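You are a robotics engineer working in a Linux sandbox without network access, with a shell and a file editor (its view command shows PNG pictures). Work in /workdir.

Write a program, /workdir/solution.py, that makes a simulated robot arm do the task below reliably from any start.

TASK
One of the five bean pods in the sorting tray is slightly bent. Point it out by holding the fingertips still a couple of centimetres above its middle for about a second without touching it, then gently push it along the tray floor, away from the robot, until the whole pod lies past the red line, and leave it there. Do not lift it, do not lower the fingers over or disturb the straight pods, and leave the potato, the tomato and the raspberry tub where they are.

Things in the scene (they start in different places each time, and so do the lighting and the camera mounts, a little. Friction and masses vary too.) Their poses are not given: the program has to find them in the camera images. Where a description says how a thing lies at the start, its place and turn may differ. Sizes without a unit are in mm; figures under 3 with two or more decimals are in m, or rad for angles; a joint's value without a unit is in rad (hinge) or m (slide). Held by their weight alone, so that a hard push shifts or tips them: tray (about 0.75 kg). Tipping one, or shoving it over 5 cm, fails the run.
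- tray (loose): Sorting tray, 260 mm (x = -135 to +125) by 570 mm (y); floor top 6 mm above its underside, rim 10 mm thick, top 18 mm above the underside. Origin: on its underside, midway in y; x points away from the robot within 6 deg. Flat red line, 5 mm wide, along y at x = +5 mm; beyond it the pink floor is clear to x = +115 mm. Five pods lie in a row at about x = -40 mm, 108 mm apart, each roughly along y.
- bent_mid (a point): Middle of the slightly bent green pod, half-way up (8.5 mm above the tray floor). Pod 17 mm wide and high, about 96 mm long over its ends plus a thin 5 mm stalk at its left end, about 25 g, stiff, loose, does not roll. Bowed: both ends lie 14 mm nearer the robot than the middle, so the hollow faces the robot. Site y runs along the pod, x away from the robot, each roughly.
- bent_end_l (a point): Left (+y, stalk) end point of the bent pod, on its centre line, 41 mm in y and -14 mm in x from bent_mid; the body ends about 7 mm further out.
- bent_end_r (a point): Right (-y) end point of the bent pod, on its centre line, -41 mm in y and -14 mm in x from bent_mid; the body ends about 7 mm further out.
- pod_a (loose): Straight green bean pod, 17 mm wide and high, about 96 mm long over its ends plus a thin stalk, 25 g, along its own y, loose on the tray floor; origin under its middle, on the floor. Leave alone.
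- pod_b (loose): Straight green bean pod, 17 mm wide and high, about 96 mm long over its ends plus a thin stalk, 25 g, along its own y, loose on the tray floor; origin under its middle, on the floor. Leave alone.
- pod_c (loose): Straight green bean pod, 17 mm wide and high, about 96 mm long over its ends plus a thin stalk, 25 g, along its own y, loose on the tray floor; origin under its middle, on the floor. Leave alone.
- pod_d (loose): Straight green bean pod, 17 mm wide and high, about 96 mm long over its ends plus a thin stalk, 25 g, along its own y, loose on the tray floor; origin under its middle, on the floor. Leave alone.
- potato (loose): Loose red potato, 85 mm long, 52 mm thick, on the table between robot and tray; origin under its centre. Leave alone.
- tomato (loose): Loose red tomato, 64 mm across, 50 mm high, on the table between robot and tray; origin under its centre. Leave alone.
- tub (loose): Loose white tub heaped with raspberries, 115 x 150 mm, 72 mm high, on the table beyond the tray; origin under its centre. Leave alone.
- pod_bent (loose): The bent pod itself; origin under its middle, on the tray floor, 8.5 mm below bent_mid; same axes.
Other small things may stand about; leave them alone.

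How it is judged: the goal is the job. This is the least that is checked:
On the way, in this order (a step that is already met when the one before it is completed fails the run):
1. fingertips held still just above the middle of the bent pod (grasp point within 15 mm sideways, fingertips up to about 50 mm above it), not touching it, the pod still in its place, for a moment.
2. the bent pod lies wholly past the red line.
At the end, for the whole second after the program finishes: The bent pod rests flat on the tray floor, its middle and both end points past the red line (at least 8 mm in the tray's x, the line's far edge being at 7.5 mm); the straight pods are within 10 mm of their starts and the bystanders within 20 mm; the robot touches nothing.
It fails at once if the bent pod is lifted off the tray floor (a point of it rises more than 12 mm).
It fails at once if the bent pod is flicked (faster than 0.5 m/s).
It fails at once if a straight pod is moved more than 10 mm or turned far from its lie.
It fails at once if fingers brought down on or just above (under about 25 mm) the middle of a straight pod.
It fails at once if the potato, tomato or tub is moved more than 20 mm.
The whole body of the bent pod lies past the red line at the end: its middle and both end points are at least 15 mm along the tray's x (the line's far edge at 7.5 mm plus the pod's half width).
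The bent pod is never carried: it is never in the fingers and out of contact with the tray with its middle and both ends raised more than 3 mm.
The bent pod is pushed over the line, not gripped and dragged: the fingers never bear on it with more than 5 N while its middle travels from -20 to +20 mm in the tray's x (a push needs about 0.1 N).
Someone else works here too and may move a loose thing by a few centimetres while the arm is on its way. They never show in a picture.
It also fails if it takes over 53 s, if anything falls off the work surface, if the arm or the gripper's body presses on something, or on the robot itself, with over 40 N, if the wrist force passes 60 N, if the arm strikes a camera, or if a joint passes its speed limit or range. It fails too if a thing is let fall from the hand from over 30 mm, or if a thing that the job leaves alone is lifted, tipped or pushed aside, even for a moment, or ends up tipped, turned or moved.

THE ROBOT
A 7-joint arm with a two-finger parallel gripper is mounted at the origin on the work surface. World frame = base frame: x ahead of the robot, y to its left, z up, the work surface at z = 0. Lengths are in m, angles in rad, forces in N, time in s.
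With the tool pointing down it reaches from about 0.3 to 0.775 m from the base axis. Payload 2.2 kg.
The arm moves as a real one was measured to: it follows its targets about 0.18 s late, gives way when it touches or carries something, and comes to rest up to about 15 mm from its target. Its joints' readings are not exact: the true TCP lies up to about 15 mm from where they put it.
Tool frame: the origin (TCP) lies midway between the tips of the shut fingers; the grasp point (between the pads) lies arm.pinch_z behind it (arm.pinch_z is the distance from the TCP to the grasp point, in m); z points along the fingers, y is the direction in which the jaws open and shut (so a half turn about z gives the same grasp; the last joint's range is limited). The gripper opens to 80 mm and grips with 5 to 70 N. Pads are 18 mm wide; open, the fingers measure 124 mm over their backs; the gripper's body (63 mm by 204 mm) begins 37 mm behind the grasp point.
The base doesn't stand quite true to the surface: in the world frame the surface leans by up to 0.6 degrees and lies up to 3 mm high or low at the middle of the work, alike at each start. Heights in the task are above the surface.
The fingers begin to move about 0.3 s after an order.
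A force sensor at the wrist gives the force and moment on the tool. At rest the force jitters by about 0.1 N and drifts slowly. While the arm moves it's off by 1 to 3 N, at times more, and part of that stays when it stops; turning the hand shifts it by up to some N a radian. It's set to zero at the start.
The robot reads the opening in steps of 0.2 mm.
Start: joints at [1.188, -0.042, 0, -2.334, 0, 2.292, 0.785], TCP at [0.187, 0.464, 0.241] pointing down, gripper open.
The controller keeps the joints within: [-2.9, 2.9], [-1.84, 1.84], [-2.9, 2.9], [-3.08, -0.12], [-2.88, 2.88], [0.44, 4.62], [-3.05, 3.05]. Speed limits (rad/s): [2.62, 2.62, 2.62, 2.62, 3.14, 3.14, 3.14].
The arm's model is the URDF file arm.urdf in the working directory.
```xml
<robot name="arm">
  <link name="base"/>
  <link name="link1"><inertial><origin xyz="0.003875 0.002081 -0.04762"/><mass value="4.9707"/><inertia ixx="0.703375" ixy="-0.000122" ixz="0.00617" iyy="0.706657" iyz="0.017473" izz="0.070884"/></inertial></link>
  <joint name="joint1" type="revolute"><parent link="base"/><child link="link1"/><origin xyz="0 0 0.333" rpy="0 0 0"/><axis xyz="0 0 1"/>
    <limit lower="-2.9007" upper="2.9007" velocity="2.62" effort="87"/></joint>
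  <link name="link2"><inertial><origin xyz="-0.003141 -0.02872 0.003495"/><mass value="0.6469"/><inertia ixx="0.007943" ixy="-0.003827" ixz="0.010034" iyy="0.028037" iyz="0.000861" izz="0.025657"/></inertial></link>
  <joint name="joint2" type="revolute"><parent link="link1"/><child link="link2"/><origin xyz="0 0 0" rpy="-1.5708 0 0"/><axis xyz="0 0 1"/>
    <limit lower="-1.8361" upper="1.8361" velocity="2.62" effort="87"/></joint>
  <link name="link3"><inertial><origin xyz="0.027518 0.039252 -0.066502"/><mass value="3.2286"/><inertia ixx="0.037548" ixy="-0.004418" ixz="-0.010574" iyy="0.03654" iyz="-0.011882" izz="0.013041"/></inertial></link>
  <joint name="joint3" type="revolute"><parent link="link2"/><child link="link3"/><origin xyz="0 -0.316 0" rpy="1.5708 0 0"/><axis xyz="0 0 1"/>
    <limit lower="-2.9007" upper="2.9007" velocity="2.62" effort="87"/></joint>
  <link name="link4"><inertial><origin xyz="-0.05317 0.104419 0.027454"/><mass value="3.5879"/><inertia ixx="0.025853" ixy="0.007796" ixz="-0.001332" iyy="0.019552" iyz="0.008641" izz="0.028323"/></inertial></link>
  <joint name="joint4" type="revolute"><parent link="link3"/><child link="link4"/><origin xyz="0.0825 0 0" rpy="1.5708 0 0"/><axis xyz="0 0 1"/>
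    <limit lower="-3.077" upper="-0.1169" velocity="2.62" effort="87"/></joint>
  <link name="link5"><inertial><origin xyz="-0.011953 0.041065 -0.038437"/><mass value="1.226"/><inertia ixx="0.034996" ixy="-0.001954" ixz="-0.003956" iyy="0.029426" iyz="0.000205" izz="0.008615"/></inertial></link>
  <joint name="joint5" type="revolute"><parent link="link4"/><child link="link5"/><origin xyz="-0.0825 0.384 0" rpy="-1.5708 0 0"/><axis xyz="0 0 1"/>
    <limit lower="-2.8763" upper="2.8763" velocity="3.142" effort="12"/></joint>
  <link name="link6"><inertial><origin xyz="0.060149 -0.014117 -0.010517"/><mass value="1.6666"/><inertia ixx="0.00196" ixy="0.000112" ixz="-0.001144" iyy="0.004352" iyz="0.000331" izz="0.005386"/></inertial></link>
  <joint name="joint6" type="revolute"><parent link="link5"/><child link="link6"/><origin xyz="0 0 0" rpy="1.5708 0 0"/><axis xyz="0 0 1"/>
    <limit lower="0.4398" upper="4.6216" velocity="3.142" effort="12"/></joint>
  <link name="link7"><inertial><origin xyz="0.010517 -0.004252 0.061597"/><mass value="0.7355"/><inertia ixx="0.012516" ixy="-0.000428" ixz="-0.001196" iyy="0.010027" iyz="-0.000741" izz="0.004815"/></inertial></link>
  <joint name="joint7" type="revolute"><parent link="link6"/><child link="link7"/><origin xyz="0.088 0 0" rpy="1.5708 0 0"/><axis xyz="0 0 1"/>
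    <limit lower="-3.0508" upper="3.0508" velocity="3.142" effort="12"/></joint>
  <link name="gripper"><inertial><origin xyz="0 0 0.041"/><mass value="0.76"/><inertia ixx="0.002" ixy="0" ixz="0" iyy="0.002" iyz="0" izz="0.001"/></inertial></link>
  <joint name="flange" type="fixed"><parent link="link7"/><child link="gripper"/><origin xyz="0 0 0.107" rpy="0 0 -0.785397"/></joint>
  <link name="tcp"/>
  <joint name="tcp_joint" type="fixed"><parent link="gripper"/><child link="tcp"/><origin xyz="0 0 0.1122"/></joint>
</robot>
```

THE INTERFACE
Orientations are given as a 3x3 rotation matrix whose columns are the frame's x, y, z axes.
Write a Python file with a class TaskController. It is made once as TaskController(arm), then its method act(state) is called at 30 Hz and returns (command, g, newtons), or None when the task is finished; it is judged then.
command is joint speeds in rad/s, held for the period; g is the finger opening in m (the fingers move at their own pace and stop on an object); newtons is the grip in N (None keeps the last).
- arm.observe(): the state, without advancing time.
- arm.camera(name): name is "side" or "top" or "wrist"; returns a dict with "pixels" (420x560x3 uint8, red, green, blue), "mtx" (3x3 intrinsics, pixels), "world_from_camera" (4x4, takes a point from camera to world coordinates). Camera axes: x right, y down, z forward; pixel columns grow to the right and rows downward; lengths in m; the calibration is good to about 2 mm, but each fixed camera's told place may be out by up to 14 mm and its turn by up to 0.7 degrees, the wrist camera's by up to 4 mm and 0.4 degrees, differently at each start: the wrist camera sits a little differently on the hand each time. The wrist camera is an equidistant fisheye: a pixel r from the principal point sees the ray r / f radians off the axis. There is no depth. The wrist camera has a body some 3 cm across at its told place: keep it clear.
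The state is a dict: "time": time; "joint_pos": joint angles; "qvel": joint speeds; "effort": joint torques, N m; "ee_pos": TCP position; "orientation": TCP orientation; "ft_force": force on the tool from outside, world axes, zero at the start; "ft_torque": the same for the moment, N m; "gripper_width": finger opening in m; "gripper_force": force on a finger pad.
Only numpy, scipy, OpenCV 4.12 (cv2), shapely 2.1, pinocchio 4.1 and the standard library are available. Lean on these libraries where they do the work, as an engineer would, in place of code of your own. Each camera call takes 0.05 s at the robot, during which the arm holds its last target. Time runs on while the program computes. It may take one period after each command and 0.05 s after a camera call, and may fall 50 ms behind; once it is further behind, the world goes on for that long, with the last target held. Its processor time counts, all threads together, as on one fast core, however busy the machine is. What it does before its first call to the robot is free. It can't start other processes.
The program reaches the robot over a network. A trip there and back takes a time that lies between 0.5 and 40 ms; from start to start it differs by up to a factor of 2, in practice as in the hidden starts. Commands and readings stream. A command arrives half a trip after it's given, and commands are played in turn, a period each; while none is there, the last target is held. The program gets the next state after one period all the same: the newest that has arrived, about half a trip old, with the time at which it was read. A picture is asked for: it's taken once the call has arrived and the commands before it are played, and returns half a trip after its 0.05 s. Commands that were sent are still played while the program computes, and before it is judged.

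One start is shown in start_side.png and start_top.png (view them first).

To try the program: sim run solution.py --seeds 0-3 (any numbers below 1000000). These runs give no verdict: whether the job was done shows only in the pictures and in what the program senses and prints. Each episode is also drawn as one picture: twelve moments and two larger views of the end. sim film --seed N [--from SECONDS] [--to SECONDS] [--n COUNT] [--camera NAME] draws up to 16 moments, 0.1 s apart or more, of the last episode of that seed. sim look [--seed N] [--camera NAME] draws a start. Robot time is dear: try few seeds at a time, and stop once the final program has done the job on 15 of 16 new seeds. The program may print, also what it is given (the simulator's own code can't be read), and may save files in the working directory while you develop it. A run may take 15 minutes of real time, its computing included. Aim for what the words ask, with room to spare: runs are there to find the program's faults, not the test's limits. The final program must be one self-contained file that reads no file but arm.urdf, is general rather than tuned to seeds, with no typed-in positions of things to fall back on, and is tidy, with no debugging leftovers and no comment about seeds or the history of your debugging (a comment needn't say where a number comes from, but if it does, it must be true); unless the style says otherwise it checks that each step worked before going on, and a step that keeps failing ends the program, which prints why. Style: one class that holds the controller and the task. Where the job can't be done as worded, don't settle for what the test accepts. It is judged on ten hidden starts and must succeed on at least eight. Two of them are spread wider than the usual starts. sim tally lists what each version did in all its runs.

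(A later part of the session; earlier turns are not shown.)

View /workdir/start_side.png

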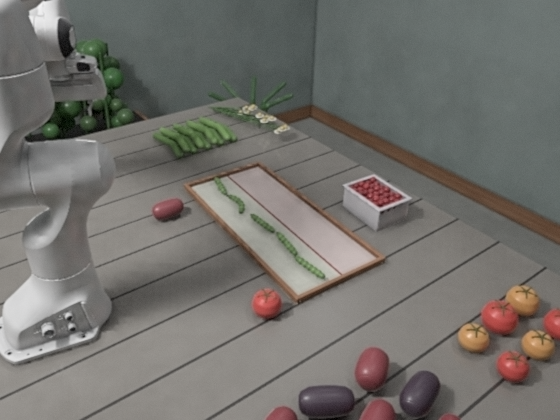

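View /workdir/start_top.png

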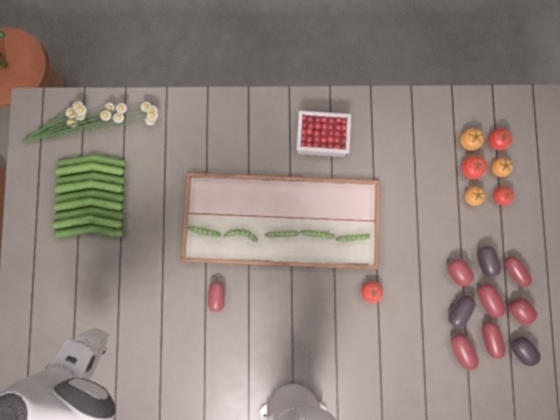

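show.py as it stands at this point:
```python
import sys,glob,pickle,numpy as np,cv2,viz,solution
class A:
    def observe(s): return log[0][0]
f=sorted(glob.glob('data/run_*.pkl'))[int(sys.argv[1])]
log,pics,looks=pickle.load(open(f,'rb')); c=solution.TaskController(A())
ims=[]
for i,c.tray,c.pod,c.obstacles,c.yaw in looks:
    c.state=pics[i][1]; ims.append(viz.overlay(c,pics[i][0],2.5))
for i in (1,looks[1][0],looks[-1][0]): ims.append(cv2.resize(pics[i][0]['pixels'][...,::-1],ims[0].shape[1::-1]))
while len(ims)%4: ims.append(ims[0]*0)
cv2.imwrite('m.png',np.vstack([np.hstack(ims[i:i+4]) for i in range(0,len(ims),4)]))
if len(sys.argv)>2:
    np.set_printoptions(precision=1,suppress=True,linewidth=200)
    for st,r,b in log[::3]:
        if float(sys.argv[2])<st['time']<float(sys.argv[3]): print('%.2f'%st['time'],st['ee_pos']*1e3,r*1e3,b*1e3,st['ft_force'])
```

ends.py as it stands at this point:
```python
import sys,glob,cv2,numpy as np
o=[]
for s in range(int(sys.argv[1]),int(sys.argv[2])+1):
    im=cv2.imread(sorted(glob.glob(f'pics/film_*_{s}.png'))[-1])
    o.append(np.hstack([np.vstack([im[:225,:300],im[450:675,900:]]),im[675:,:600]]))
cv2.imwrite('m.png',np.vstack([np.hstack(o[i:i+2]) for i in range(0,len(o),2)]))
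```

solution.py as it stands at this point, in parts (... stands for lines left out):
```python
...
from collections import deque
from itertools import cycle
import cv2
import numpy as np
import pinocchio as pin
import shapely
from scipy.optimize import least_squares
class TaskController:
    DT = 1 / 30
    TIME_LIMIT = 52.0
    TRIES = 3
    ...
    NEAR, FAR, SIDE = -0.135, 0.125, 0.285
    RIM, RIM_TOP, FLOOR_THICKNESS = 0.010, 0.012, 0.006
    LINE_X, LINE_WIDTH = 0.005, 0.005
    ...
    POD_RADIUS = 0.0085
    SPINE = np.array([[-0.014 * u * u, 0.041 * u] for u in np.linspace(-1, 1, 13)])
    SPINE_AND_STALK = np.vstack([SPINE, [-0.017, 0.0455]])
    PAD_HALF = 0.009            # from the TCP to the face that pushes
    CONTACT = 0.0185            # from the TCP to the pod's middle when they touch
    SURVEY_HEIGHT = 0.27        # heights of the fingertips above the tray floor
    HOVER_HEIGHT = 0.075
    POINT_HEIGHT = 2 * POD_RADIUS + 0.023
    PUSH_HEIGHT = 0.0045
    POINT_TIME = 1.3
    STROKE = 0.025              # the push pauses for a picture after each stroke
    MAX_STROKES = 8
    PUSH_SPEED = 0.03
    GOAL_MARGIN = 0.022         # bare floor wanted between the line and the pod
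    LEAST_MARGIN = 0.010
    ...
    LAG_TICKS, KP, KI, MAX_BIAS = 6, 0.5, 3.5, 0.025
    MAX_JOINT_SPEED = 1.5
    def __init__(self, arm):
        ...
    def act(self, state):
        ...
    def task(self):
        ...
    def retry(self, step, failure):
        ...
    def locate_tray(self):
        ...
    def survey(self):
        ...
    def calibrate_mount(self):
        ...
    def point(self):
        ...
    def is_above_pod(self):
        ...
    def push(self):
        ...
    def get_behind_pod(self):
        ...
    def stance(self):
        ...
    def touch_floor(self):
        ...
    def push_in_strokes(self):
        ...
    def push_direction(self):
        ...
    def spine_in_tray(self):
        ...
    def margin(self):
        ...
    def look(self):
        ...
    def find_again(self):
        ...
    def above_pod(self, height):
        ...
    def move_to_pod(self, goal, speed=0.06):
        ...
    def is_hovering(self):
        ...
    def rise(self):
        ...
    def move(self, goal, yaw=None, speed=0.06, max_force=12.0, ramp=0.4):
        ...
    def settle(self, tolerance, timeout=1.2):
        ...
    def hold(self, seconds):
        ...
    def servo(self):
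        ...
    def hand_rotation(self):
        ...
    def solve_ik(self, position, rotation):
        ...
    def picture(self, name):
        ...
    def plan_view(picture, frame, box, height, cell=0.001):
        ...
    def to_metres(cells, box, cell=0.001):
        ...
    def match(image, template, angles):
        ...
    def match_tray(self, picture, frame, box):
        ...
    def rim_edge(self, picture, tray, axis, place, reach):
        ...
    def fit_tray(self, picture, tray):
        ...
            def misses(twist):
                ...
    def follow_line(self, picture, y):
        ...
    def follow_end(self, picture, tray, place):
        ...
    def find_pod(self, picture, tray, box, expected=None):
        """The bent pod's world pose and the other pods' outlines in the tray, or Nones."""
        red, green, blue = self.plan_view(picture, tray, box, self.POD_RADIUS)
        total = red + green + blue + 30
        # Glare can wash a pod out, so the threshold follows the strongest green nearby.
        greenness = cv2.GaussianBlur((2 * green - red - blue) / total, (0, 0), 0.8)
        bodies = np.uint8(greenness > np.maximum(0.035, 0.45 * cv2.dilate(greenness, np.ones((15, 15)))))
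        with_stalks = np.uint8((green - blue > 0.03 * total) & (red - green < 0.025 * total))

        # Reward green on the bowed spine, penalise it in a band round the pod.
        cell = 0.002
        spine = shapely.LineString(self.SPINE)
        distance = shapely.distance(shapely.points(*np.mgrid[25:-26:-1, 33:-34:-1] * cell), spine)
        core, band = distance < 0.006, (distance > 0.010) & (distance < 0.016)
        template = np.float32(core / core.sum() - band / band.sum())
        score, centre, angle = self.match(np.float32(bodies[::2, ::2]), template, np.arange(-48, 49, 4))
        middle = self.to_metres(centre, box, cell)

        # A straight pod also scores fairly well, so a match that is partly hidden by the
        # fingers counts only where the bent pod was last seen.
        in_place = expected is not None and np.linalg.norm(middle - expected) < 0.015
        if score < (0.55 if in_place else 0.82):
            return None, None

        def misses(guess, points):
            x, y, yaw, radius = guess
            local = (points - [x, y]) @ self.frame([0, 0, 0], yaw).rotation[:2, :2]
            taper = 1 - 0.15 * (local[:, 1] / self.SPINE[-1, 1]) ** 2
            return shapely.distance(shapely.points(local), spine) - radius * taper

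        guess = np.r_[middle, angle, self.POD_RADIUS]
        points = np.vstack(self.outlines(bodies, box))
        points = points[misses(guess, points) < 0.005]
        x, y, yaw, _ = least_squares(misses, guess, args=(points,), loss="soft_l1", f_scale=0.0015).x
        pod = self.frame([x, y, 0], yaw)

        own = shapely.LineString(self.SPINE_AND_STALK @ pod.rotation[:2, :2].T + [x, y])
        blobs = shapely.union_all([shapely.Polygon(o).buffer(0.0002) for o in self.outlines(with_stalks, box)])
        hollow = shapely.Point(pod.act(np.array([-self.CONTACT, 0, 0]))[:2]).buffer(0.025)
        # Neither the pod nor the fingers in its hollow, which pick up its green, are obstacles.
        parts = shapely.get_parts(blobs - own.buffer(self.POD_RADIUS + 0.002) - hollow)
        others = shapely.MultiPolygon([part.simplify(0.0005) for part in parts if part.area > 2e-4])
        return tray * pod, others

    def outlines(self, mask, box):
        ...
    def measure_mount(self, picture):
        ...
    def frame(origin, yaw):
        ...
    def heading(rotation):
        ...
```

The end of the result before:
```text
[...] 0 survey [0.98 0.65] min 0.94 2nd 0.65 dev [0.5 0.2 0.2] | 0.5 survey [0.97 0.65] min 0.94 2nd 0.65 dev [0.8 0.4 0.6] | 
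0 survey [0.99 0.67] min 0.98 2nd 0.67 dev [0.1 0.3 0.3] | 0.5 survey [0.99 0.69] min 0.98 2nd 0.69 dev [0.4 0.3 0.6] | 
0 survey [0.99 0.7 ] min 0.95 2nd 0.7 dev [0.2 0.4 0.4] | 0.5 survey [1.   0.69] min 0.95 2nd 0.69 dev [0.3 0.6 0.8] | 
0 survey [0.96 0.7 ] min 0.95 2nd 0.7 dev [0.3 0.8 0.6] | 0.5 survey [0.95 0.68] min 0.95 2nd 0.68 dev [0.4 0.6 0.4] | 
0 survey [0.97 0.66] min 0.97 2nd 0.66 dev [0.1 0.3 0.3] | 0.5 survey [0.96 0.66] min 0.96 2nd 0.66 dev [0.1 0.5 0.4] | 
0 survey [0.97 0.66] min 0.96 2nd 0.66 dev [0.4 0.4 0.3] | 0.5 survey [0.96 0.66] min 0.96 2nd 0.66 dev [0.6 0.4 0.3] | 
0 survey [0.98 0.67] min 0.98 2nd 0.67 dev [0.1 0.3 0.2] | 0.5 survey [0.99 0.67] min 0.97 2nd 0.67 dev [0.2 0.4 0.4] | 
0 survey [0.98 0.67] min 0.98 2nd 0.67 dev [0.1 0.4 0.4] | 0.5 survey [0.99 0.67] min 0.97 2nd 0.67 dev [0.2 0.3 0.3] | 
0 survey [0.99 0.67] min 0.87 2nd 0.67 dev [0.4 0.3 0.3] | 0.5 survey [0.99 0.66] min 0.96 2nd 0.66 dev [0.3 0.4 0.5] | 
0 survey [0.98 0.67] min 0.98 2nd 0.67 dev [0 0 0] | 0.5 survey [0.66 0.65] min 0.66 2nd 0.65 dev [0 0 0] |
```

```bash
cd /workdir; cat > fault2.py <<'E'
_C=TaskController
class TaskController(_C):
    n=0
    def survey(s):
        r=yield from super().survey(); s.n+=1; s.say('survey',r,s.sc); return r and s.n>2
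E
cat solution.py tail.py fault2.py > dev.py; sim run dev.py --seeds 301; python3 show.py -1
```

View /workdir/m.png

```text
seed 301: ran (37.8 s, 0.16 s of it while the program computed)
  peaks (forces smoothed over 0.04 s; joint_speed as a share of its limit): {'wrist_N': 7.95, 'joint_speed': 0.27}
  printed:
    0.0 match_tray 0.76 [508. -98.   6.]
    4.0 match_tray 0.74 [ 520.4 -100.7    6. ]
    4.0 fit (array([519.4, -93.2,  10.5]), array([-1.6, -1.5,  5.3]))
    4.0 survey True 0.98
    Step 'survey' did not work.
    5.7 match_tray 0.74 [523.7 -96.8  10.5]
    5.7 fit (array([521.3, -91.9,  11.5]), array([-1.5, -1.6,  5.3]))
    5.7 survey True 0.99
    Step 'survey' did not work.
    7.7 match_tray 0.67 [ 518.1 -100.2   11.5]
    7.7 fit (array([517.9, -94.8,   9.2]), array([-1.7, -1.3,  5.2]))
    7.7 survey True 0.99
    10.5 mount 0.51 [ 1.4 -0.7  0.8]
    10.8 look 0.97 pod [-32.7  11.3] -7.9 tcp [ 1.8 -8.8 75.5] clr 1.6 dir 0
    13.5 look 0.98 pod [-32.7  12.5] -7.8 tcp [ 0.9 -1.4 38.6] clr 1.8 dir 0
    15.2 look 0.98 pod [-32.7  12.3] -8.1 tcp [ 0.9 -1.1 38.6] clr 1.8 dir 0
    17.8 look 0.98 pod [-32.9  13.8] -7.6 tcp [-33.7   1.7  40. ] clr 1.7 dir -18
    23.4 touch True dz 2.1
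    23.7 look 0.96 pod [-32.6  13.5] -7.7 tcp [-20.8  -0.3   3.7] clr 1.6 dir -16
    26.4 look 0.98 pod [-10.8   3.9] -6.6 tcp [-18.1  -2.3   4.1] clr 7.5 dir -28
    28.2 look 0.98 pod [14.8  3.7] -6.0 tcp [-17.8  -2.1   4. ] clr 23.9 dir -1
    29.9 look 0.97 pod [39.2  3.4] -6.0 tcp [-17.7  -1.8   4. ] clr 66.9 dir 0
    31.4 look 0.98 pod [55.1  3.7] -5.7 tcp [-17.5  -1.4   3.1] clr 51.1 dir 0
    31.4 push z 3.1..7.9 F [1.  0.9 1. ]
    34.0 look 0.97 pod [57.2  1.6] -5.9 tcp [-31.9   0.4  76.3] clr 48.9 dir 0
    Done: the bent pod lies 23 mm past the line.
        [519.4 -93.1  10.5] [-32.5   2.4] [-214.2  -34.2 -106.9  -48.1  108.9  -32.9  214.   -41.7]
        [521.3 -92.6   9.9] [57.9 -8.3] [-214.3  -34.3 -107.1  -48.3  109.3  -32.8  214.3  -41.6]
seed 301 drawn, picture: /workdir/pics/film_36_301.png
1 run
```

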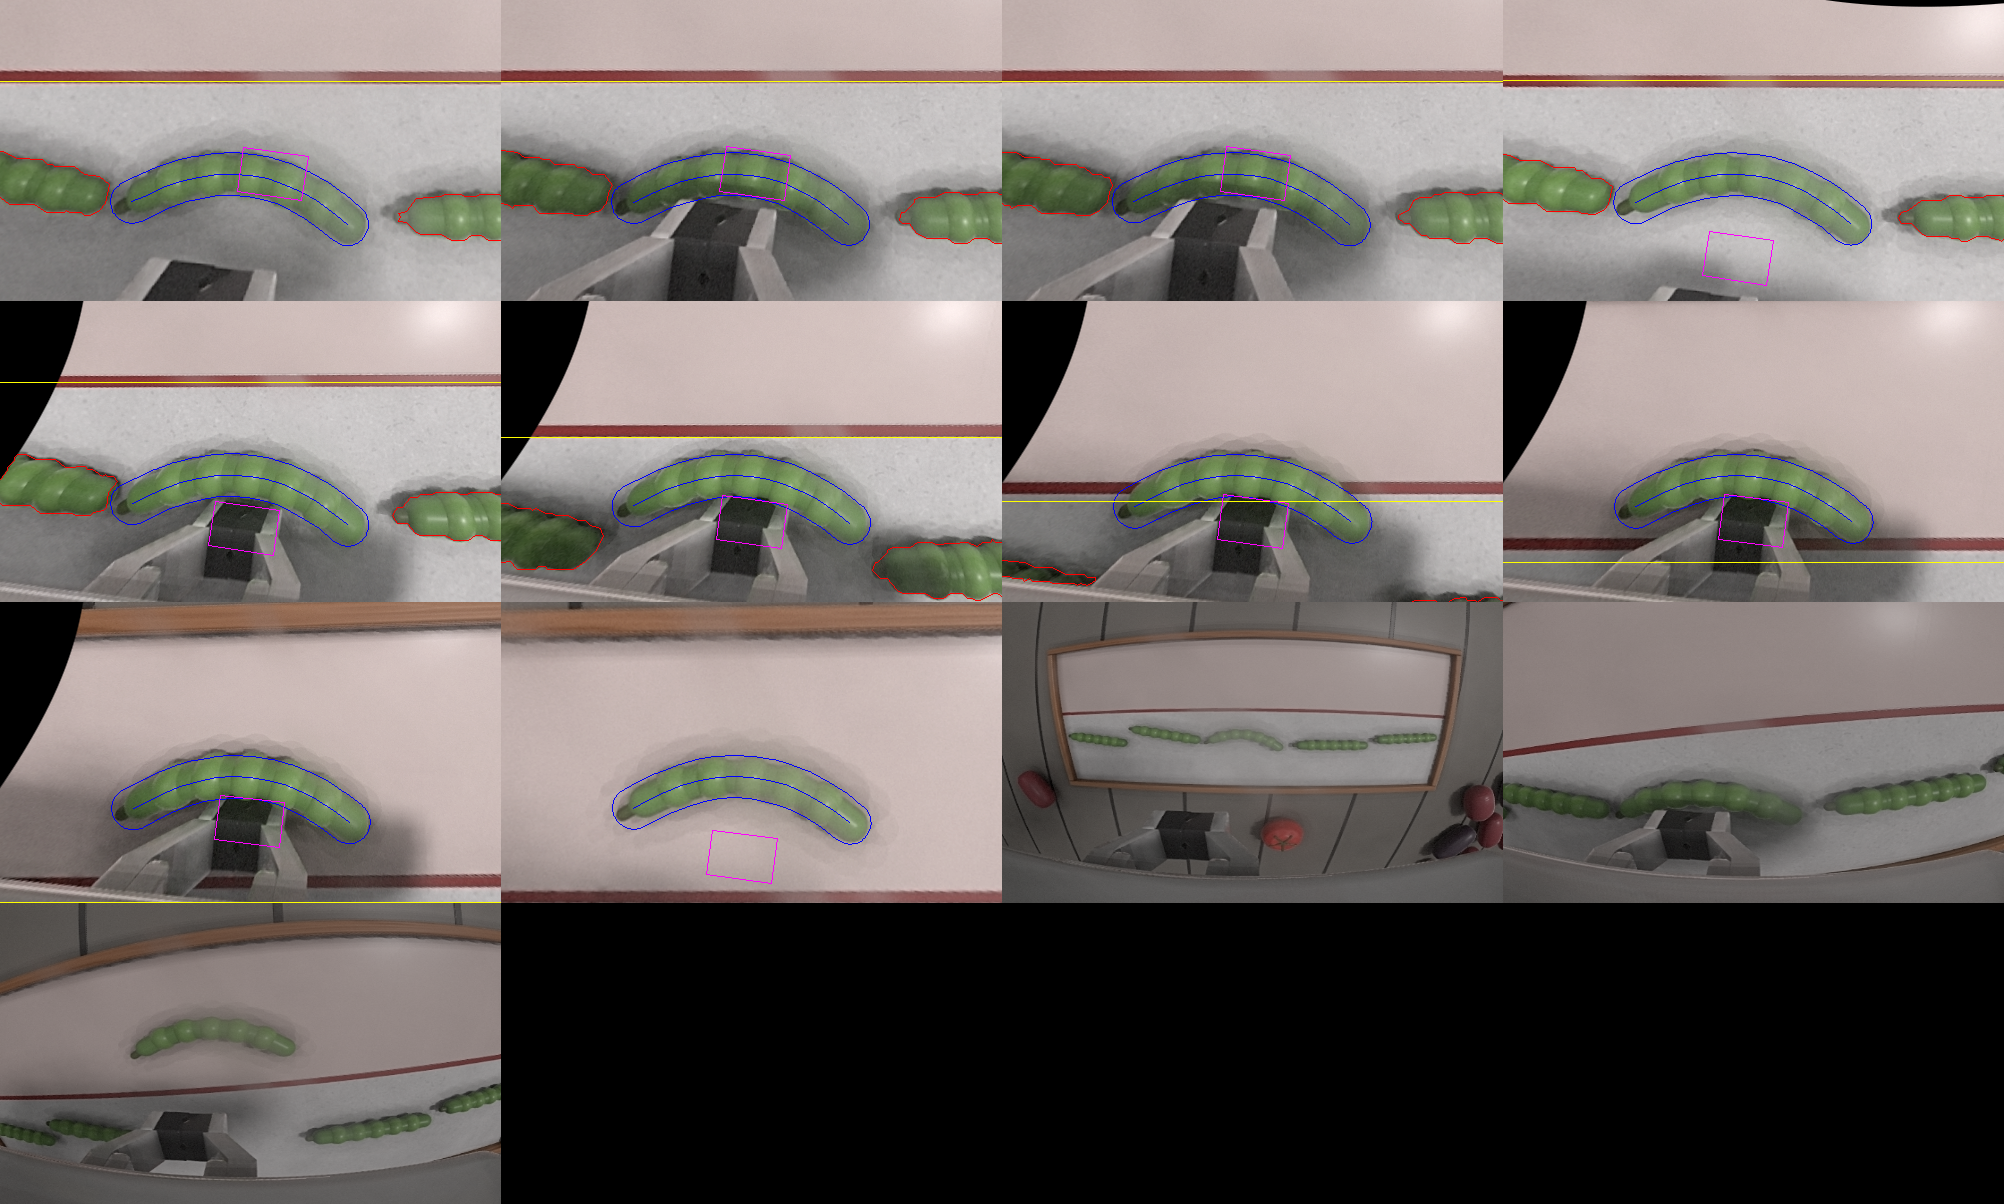

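```bash
cd /workdir; sed -i 's/# Glare can wash a pod out, so the threshold follows the strongest green nearby./# Haze on the lens can wash a pod out, so the threshold follows the strongest green nearby./' solution.py; awk 'length>120' solution.py; sim run solution.py --seeds 400-407 | grep -v drawn; python3 ends.py 400 407
```

View /workdir/m.png

```text
seed 400: ran (30.19 s)
  peaks (forces smoothed over 0.04 s; joint_speed as a share of its limit): {'wrist_N': 4.63, 'joint_speed': 0.24}
  printed:
    Done: the bent pod lies 23 mm past the line.
seed 401: ran (31.79 s)
  peaks (forces smoothed over 0.04 s; joint_speed as a share of its limit): {'wrist_N': 3.85, 'joint_speed': 0.22}
  printed:
    Done: the bent pod lies 22 mm past the line.
seed 402: ran (32.31 s)
  peaks (forces smoothed over 0.04 s; joint_speed as a share of its limit): {'wrist_N': 6.21, 'joint_speed': 0.23}
  printed:
    Done: the bent pod lies 21 mm past the line.
seed 403: ran (31.19 s)
  peaks (forces smoothed over 0.04 s; joint_speed as a share of its limit): {'wrist_N': 3.31, 'joint_speed': 0.21}
  printed:
    Done: the bent pod lies 22 mm past the line.
seed 404: ran (31.39 s)
  peaks (forces smoothed over 0.04 s; joint_speed as a share of its limit): {'wrist_N': 4.43, 'joint_speed': 0.24}
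  printed:
    Done: the bent pod lies 22 mm past the line.
seed 405: ran (32.71 s)
  peaks (forces smoothed over 0.04 s; joint_speed as a share of its limit): {'wrist_N': 2.99, 'joint_speed': 0.29}
  printed:
    Done: the bent pod lies 21 mm past the line.
seed 406: ran (31.02 s, 0.06 s of it while the program computed)
  peaks (forces smoothed over 0.04 s; joint_speed as a share of its limit): {'wrist_N': 5.49, 'joint_speed': 0.23}
  printed:
    Done: the bent pod lies 22 mm past the line.
seed 407: ran (31.89 s)
  peaks (forces smoothed over 0.04 s; joint_speed as a share of its limit): {'wrist_N': 3.79, 'joint_speed': 0.22}
  printed:
    Done: the bent pod lies 23 mm past the line.
8 run
```

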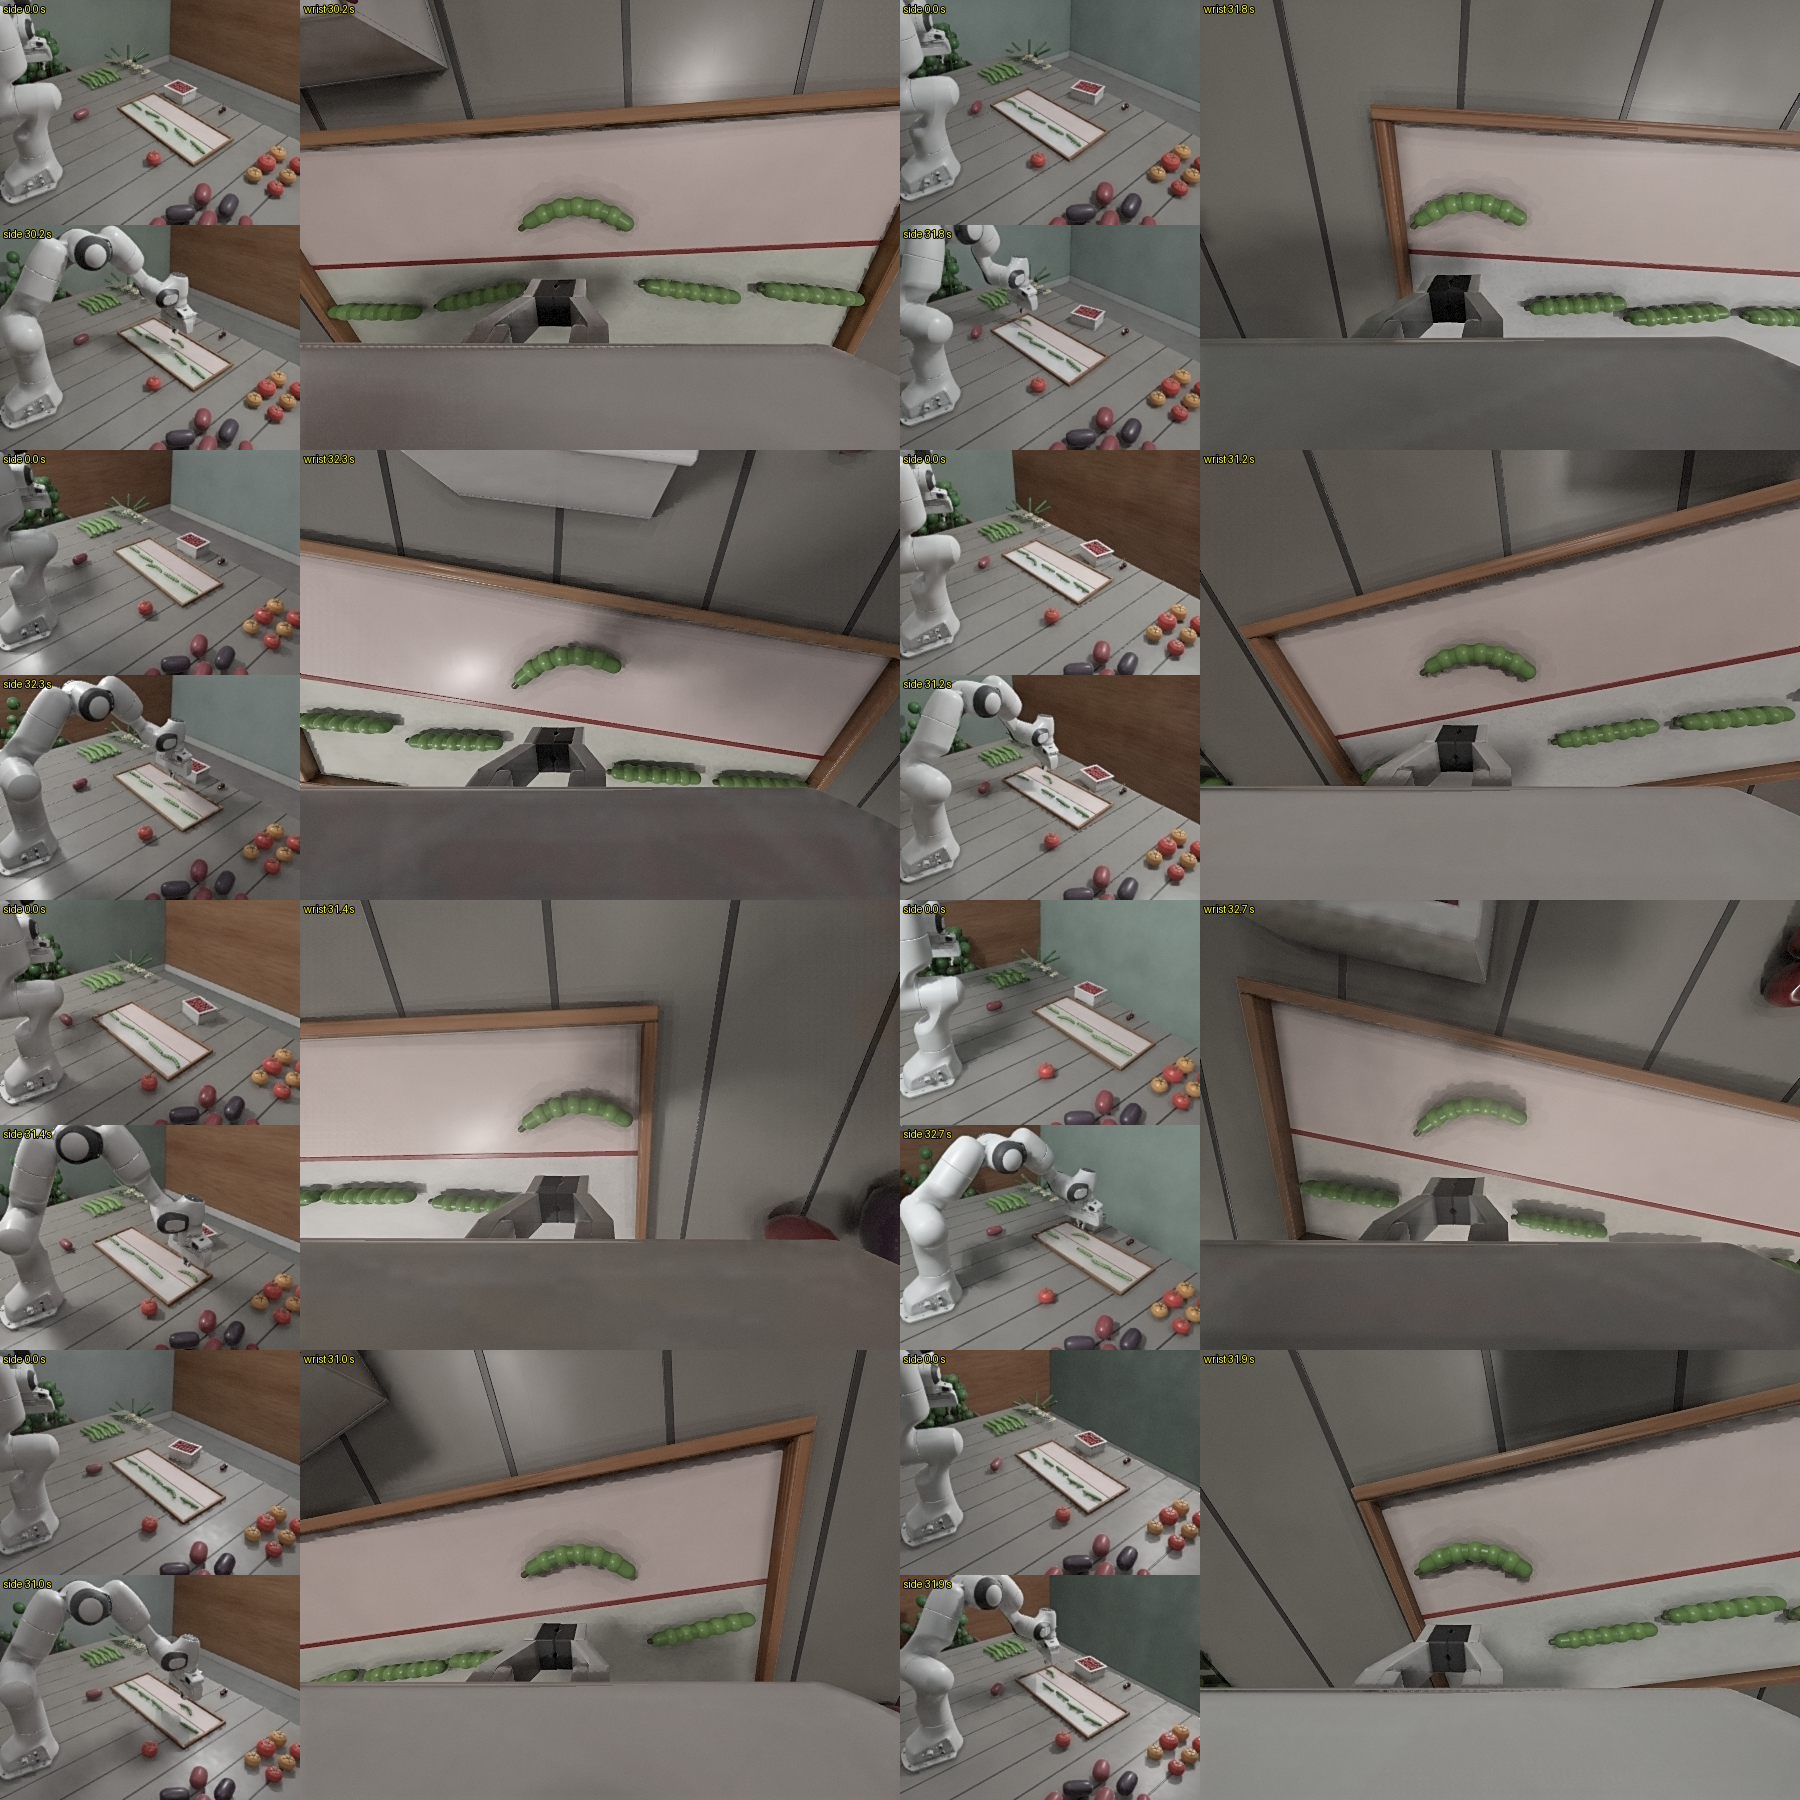

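```bash
cd /workdir; sim run solution.py --seeds 408-415 | grep -v drawn; python3 ends.py 408 415; sim tally; sim film --seed 415 --from 9 --to 20 --n 8 --camera wrist
```

View /workdir/m.png

```text
seed 408: ran (32.82 s)
  peaks (forces smoothed over 0.04 s; joint_speed as a share of its limit): {'wrist_N': 6.04, 'joint_speed': 0.25}
  printed:
    Done: the bent pod lies 23 mm past the line.
seed 409: ran (31.29 s)
  peaks (forces smoothed over 0.04 s; joint_speed as a share of its limit): {'wrist_N': 5.88, 'joint_speed': 0.22}
  printed:
    Done: the bent pod lies 22 mm past the line.
seed 410: ran (29.52 s)
  peaks (forces smoothed over 0.04 s; joint_speed as a share of its limit): {'wrist_N': 4.52, 'joint_speed': 0.21}
  printed:
    Done: the bent pod lies 22 mm past the line.
seed 411: ran (30.09 s)
  peaks (forces smoothed over 0.04 s; joint_speed as a share of its limit): {'wrist_N': 3.85, 'joint_speed': 0.24}
  printed:
    Done: the bent pod lies 22 mm past the line.
seed 412: ran (31.32 s)
  peaks (forces smoothed over 0.04 s; joint_speed as a share of its limit): {'wrist_N': 2.8, 'joint_speed': 0.23}
  printed:
    Done: the bent pod lies 23 mm past the line.
seed 413: ran (30.82 s)
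  peaks (forces smoothed over 0.04 s; joint_speed as a share of its limit): {'wrist_N': 5.25, 'joint_speed': 0.26}
  printed:
    Done: the bent pod lies 22 mm past the line.
seed 414: ran (30.32 s)
  peaks (forces smoothed over 0.04 s; joint_speed as a share of its limit): {'wrist_N': 4.64, 'joint_speed': 0.23}
  printed:
    Done: the bent pod lies 22 mm past the line.
seed 415: ran (31.22 s)
  peaks (forces smoothed over 0.04 s; joint_speed as a share of its limit): {'wrist_N': 3.93, 'joint_speed': 0.22}
  printed:
    Done: the bent pod lies 22 mm past the line.
8 run
versions 1-2: 3 runs
version 3, dev.py: 4 runs, on seeds 2-5; peak wrist force 6 N, highest fall 0 mm, largest shift of a thing to be left alone 0 mm
version 4, dev.py: 1 runs, on seeds 7; peak wrist force 4 N, highest fall 0 mm, largest shift of a thing to be left alone 0 mm
version 5, dev2.py: 1 runs, on seeds 6; peak wrist force 4 N, highest fall 0 mm, largest shift of a thing to be left alone 0 mm
version 6, solution.py: 4 runs, on seeds 100-103; peak wrist force 5 N, highest fall 0 mm, largest shift of a thing to be left alone 0 mm
version 7, dev.py: 1 runs, on seeds 102; peak wrist force 1 N, highest fall 0 mm, largest shift of a thing to be left alone 0 mm
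version 8, dev.py: 1 runs, on seeds 102; peak wrist force 6 N, highest fall 0 mm, largest shift of a thing to be left alone 0 mm
version 9, solution.py: 8 runs, on seeds 200-207; peak wrist force 5 N, highest fall 0 mm, largest shift of a thing to be left alone 0 mm
version 10, dev.py: 1 runs, on seeds 204; peak wrist force 2 N, highest fall 0 mm, largest shift of a thing to be left alone 0 mm
version 11, dev.py: 3 runs, on seeds 203-204,301; peak wrist force 4 N, highest fall 0 mm, largest shift of a thing to be left alone 0 mm
version 12, solution.py: 8 runs, on seeds 300-307; peak wrist force 5 N, highest fall 0 mm, largest shift of a thing to be left alone 0 mm
version 13, dev.py: 1 runs, on seeds 301; peak wrist force 8 N, highest fall 0 mm, largest shift of a thing to be left alone 0 mm
version 14, solution.py as it stands: 16 runs, on seeds 400-415; peak wrist force 6 N, highest fall 0 mm, largest shift of a thing to be left alone 0 mm
picture: /workdir/pics/part_1_415.png
```

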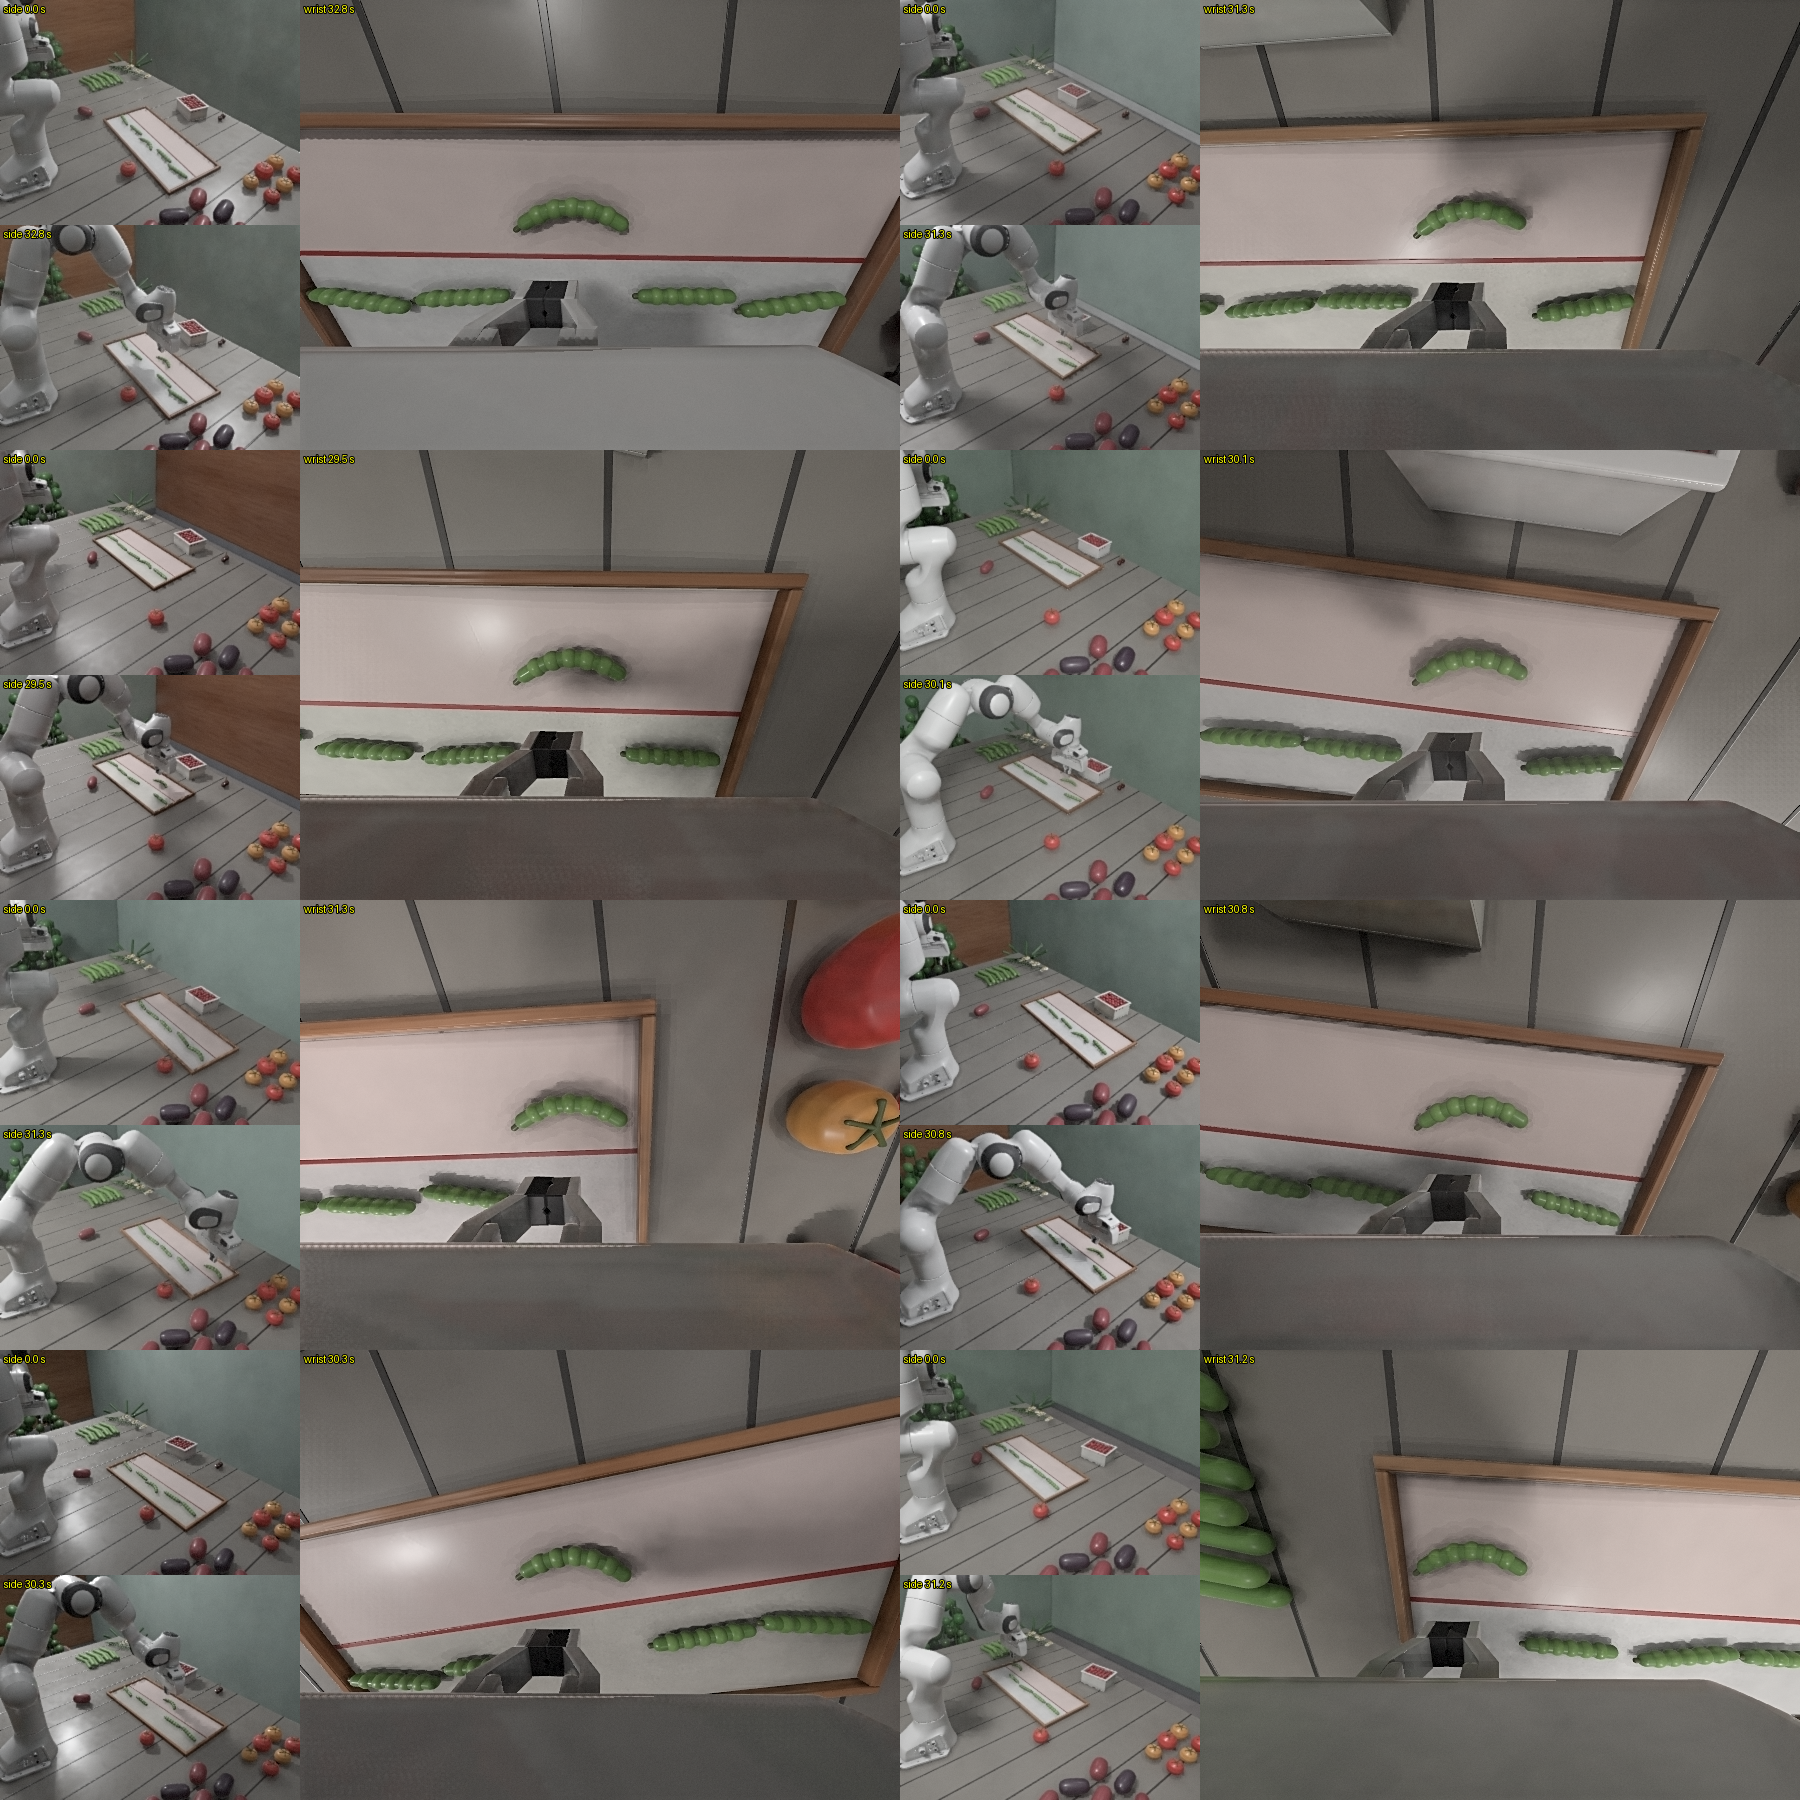

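View /workdir/pics/part_1_415.png

```bash
cd /workdir; rm -rf data __pycache__ dev*.py fault*.py off*.py probe.py tail.py show.py viz.py ends.py m.png m2.png; ls; grep -n -i -E "seed|debug|pickle|imwrite|open\(" solution.py; sim tally | tail -1
```

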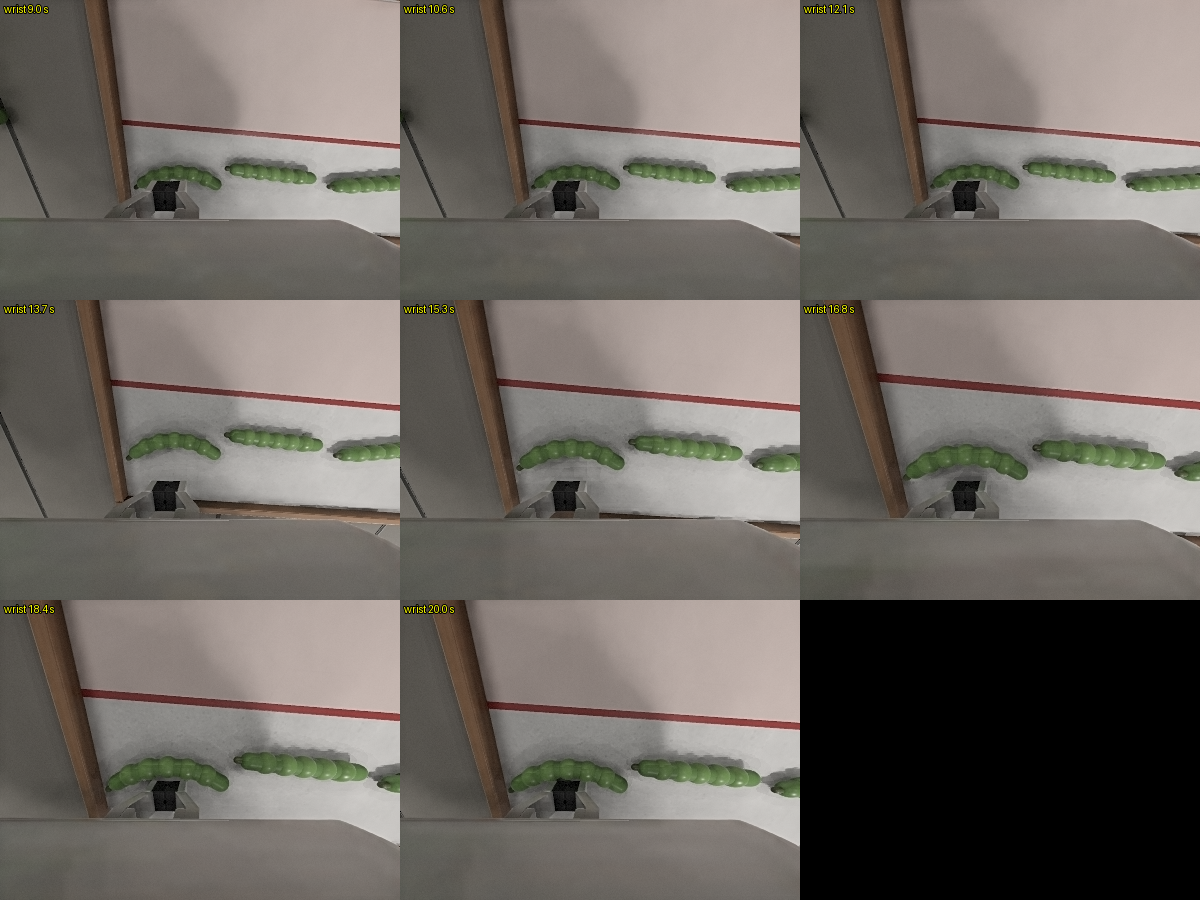

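```text
arm.urdf
pics
solution.py
start_side.png
start_top.png
version 14, solution.py as it stands: 16 runs, on seeds 400-415; peak wrist force 6 N, highest fall 0 mm, largest shift of a thing to be left alone 0 mm
```

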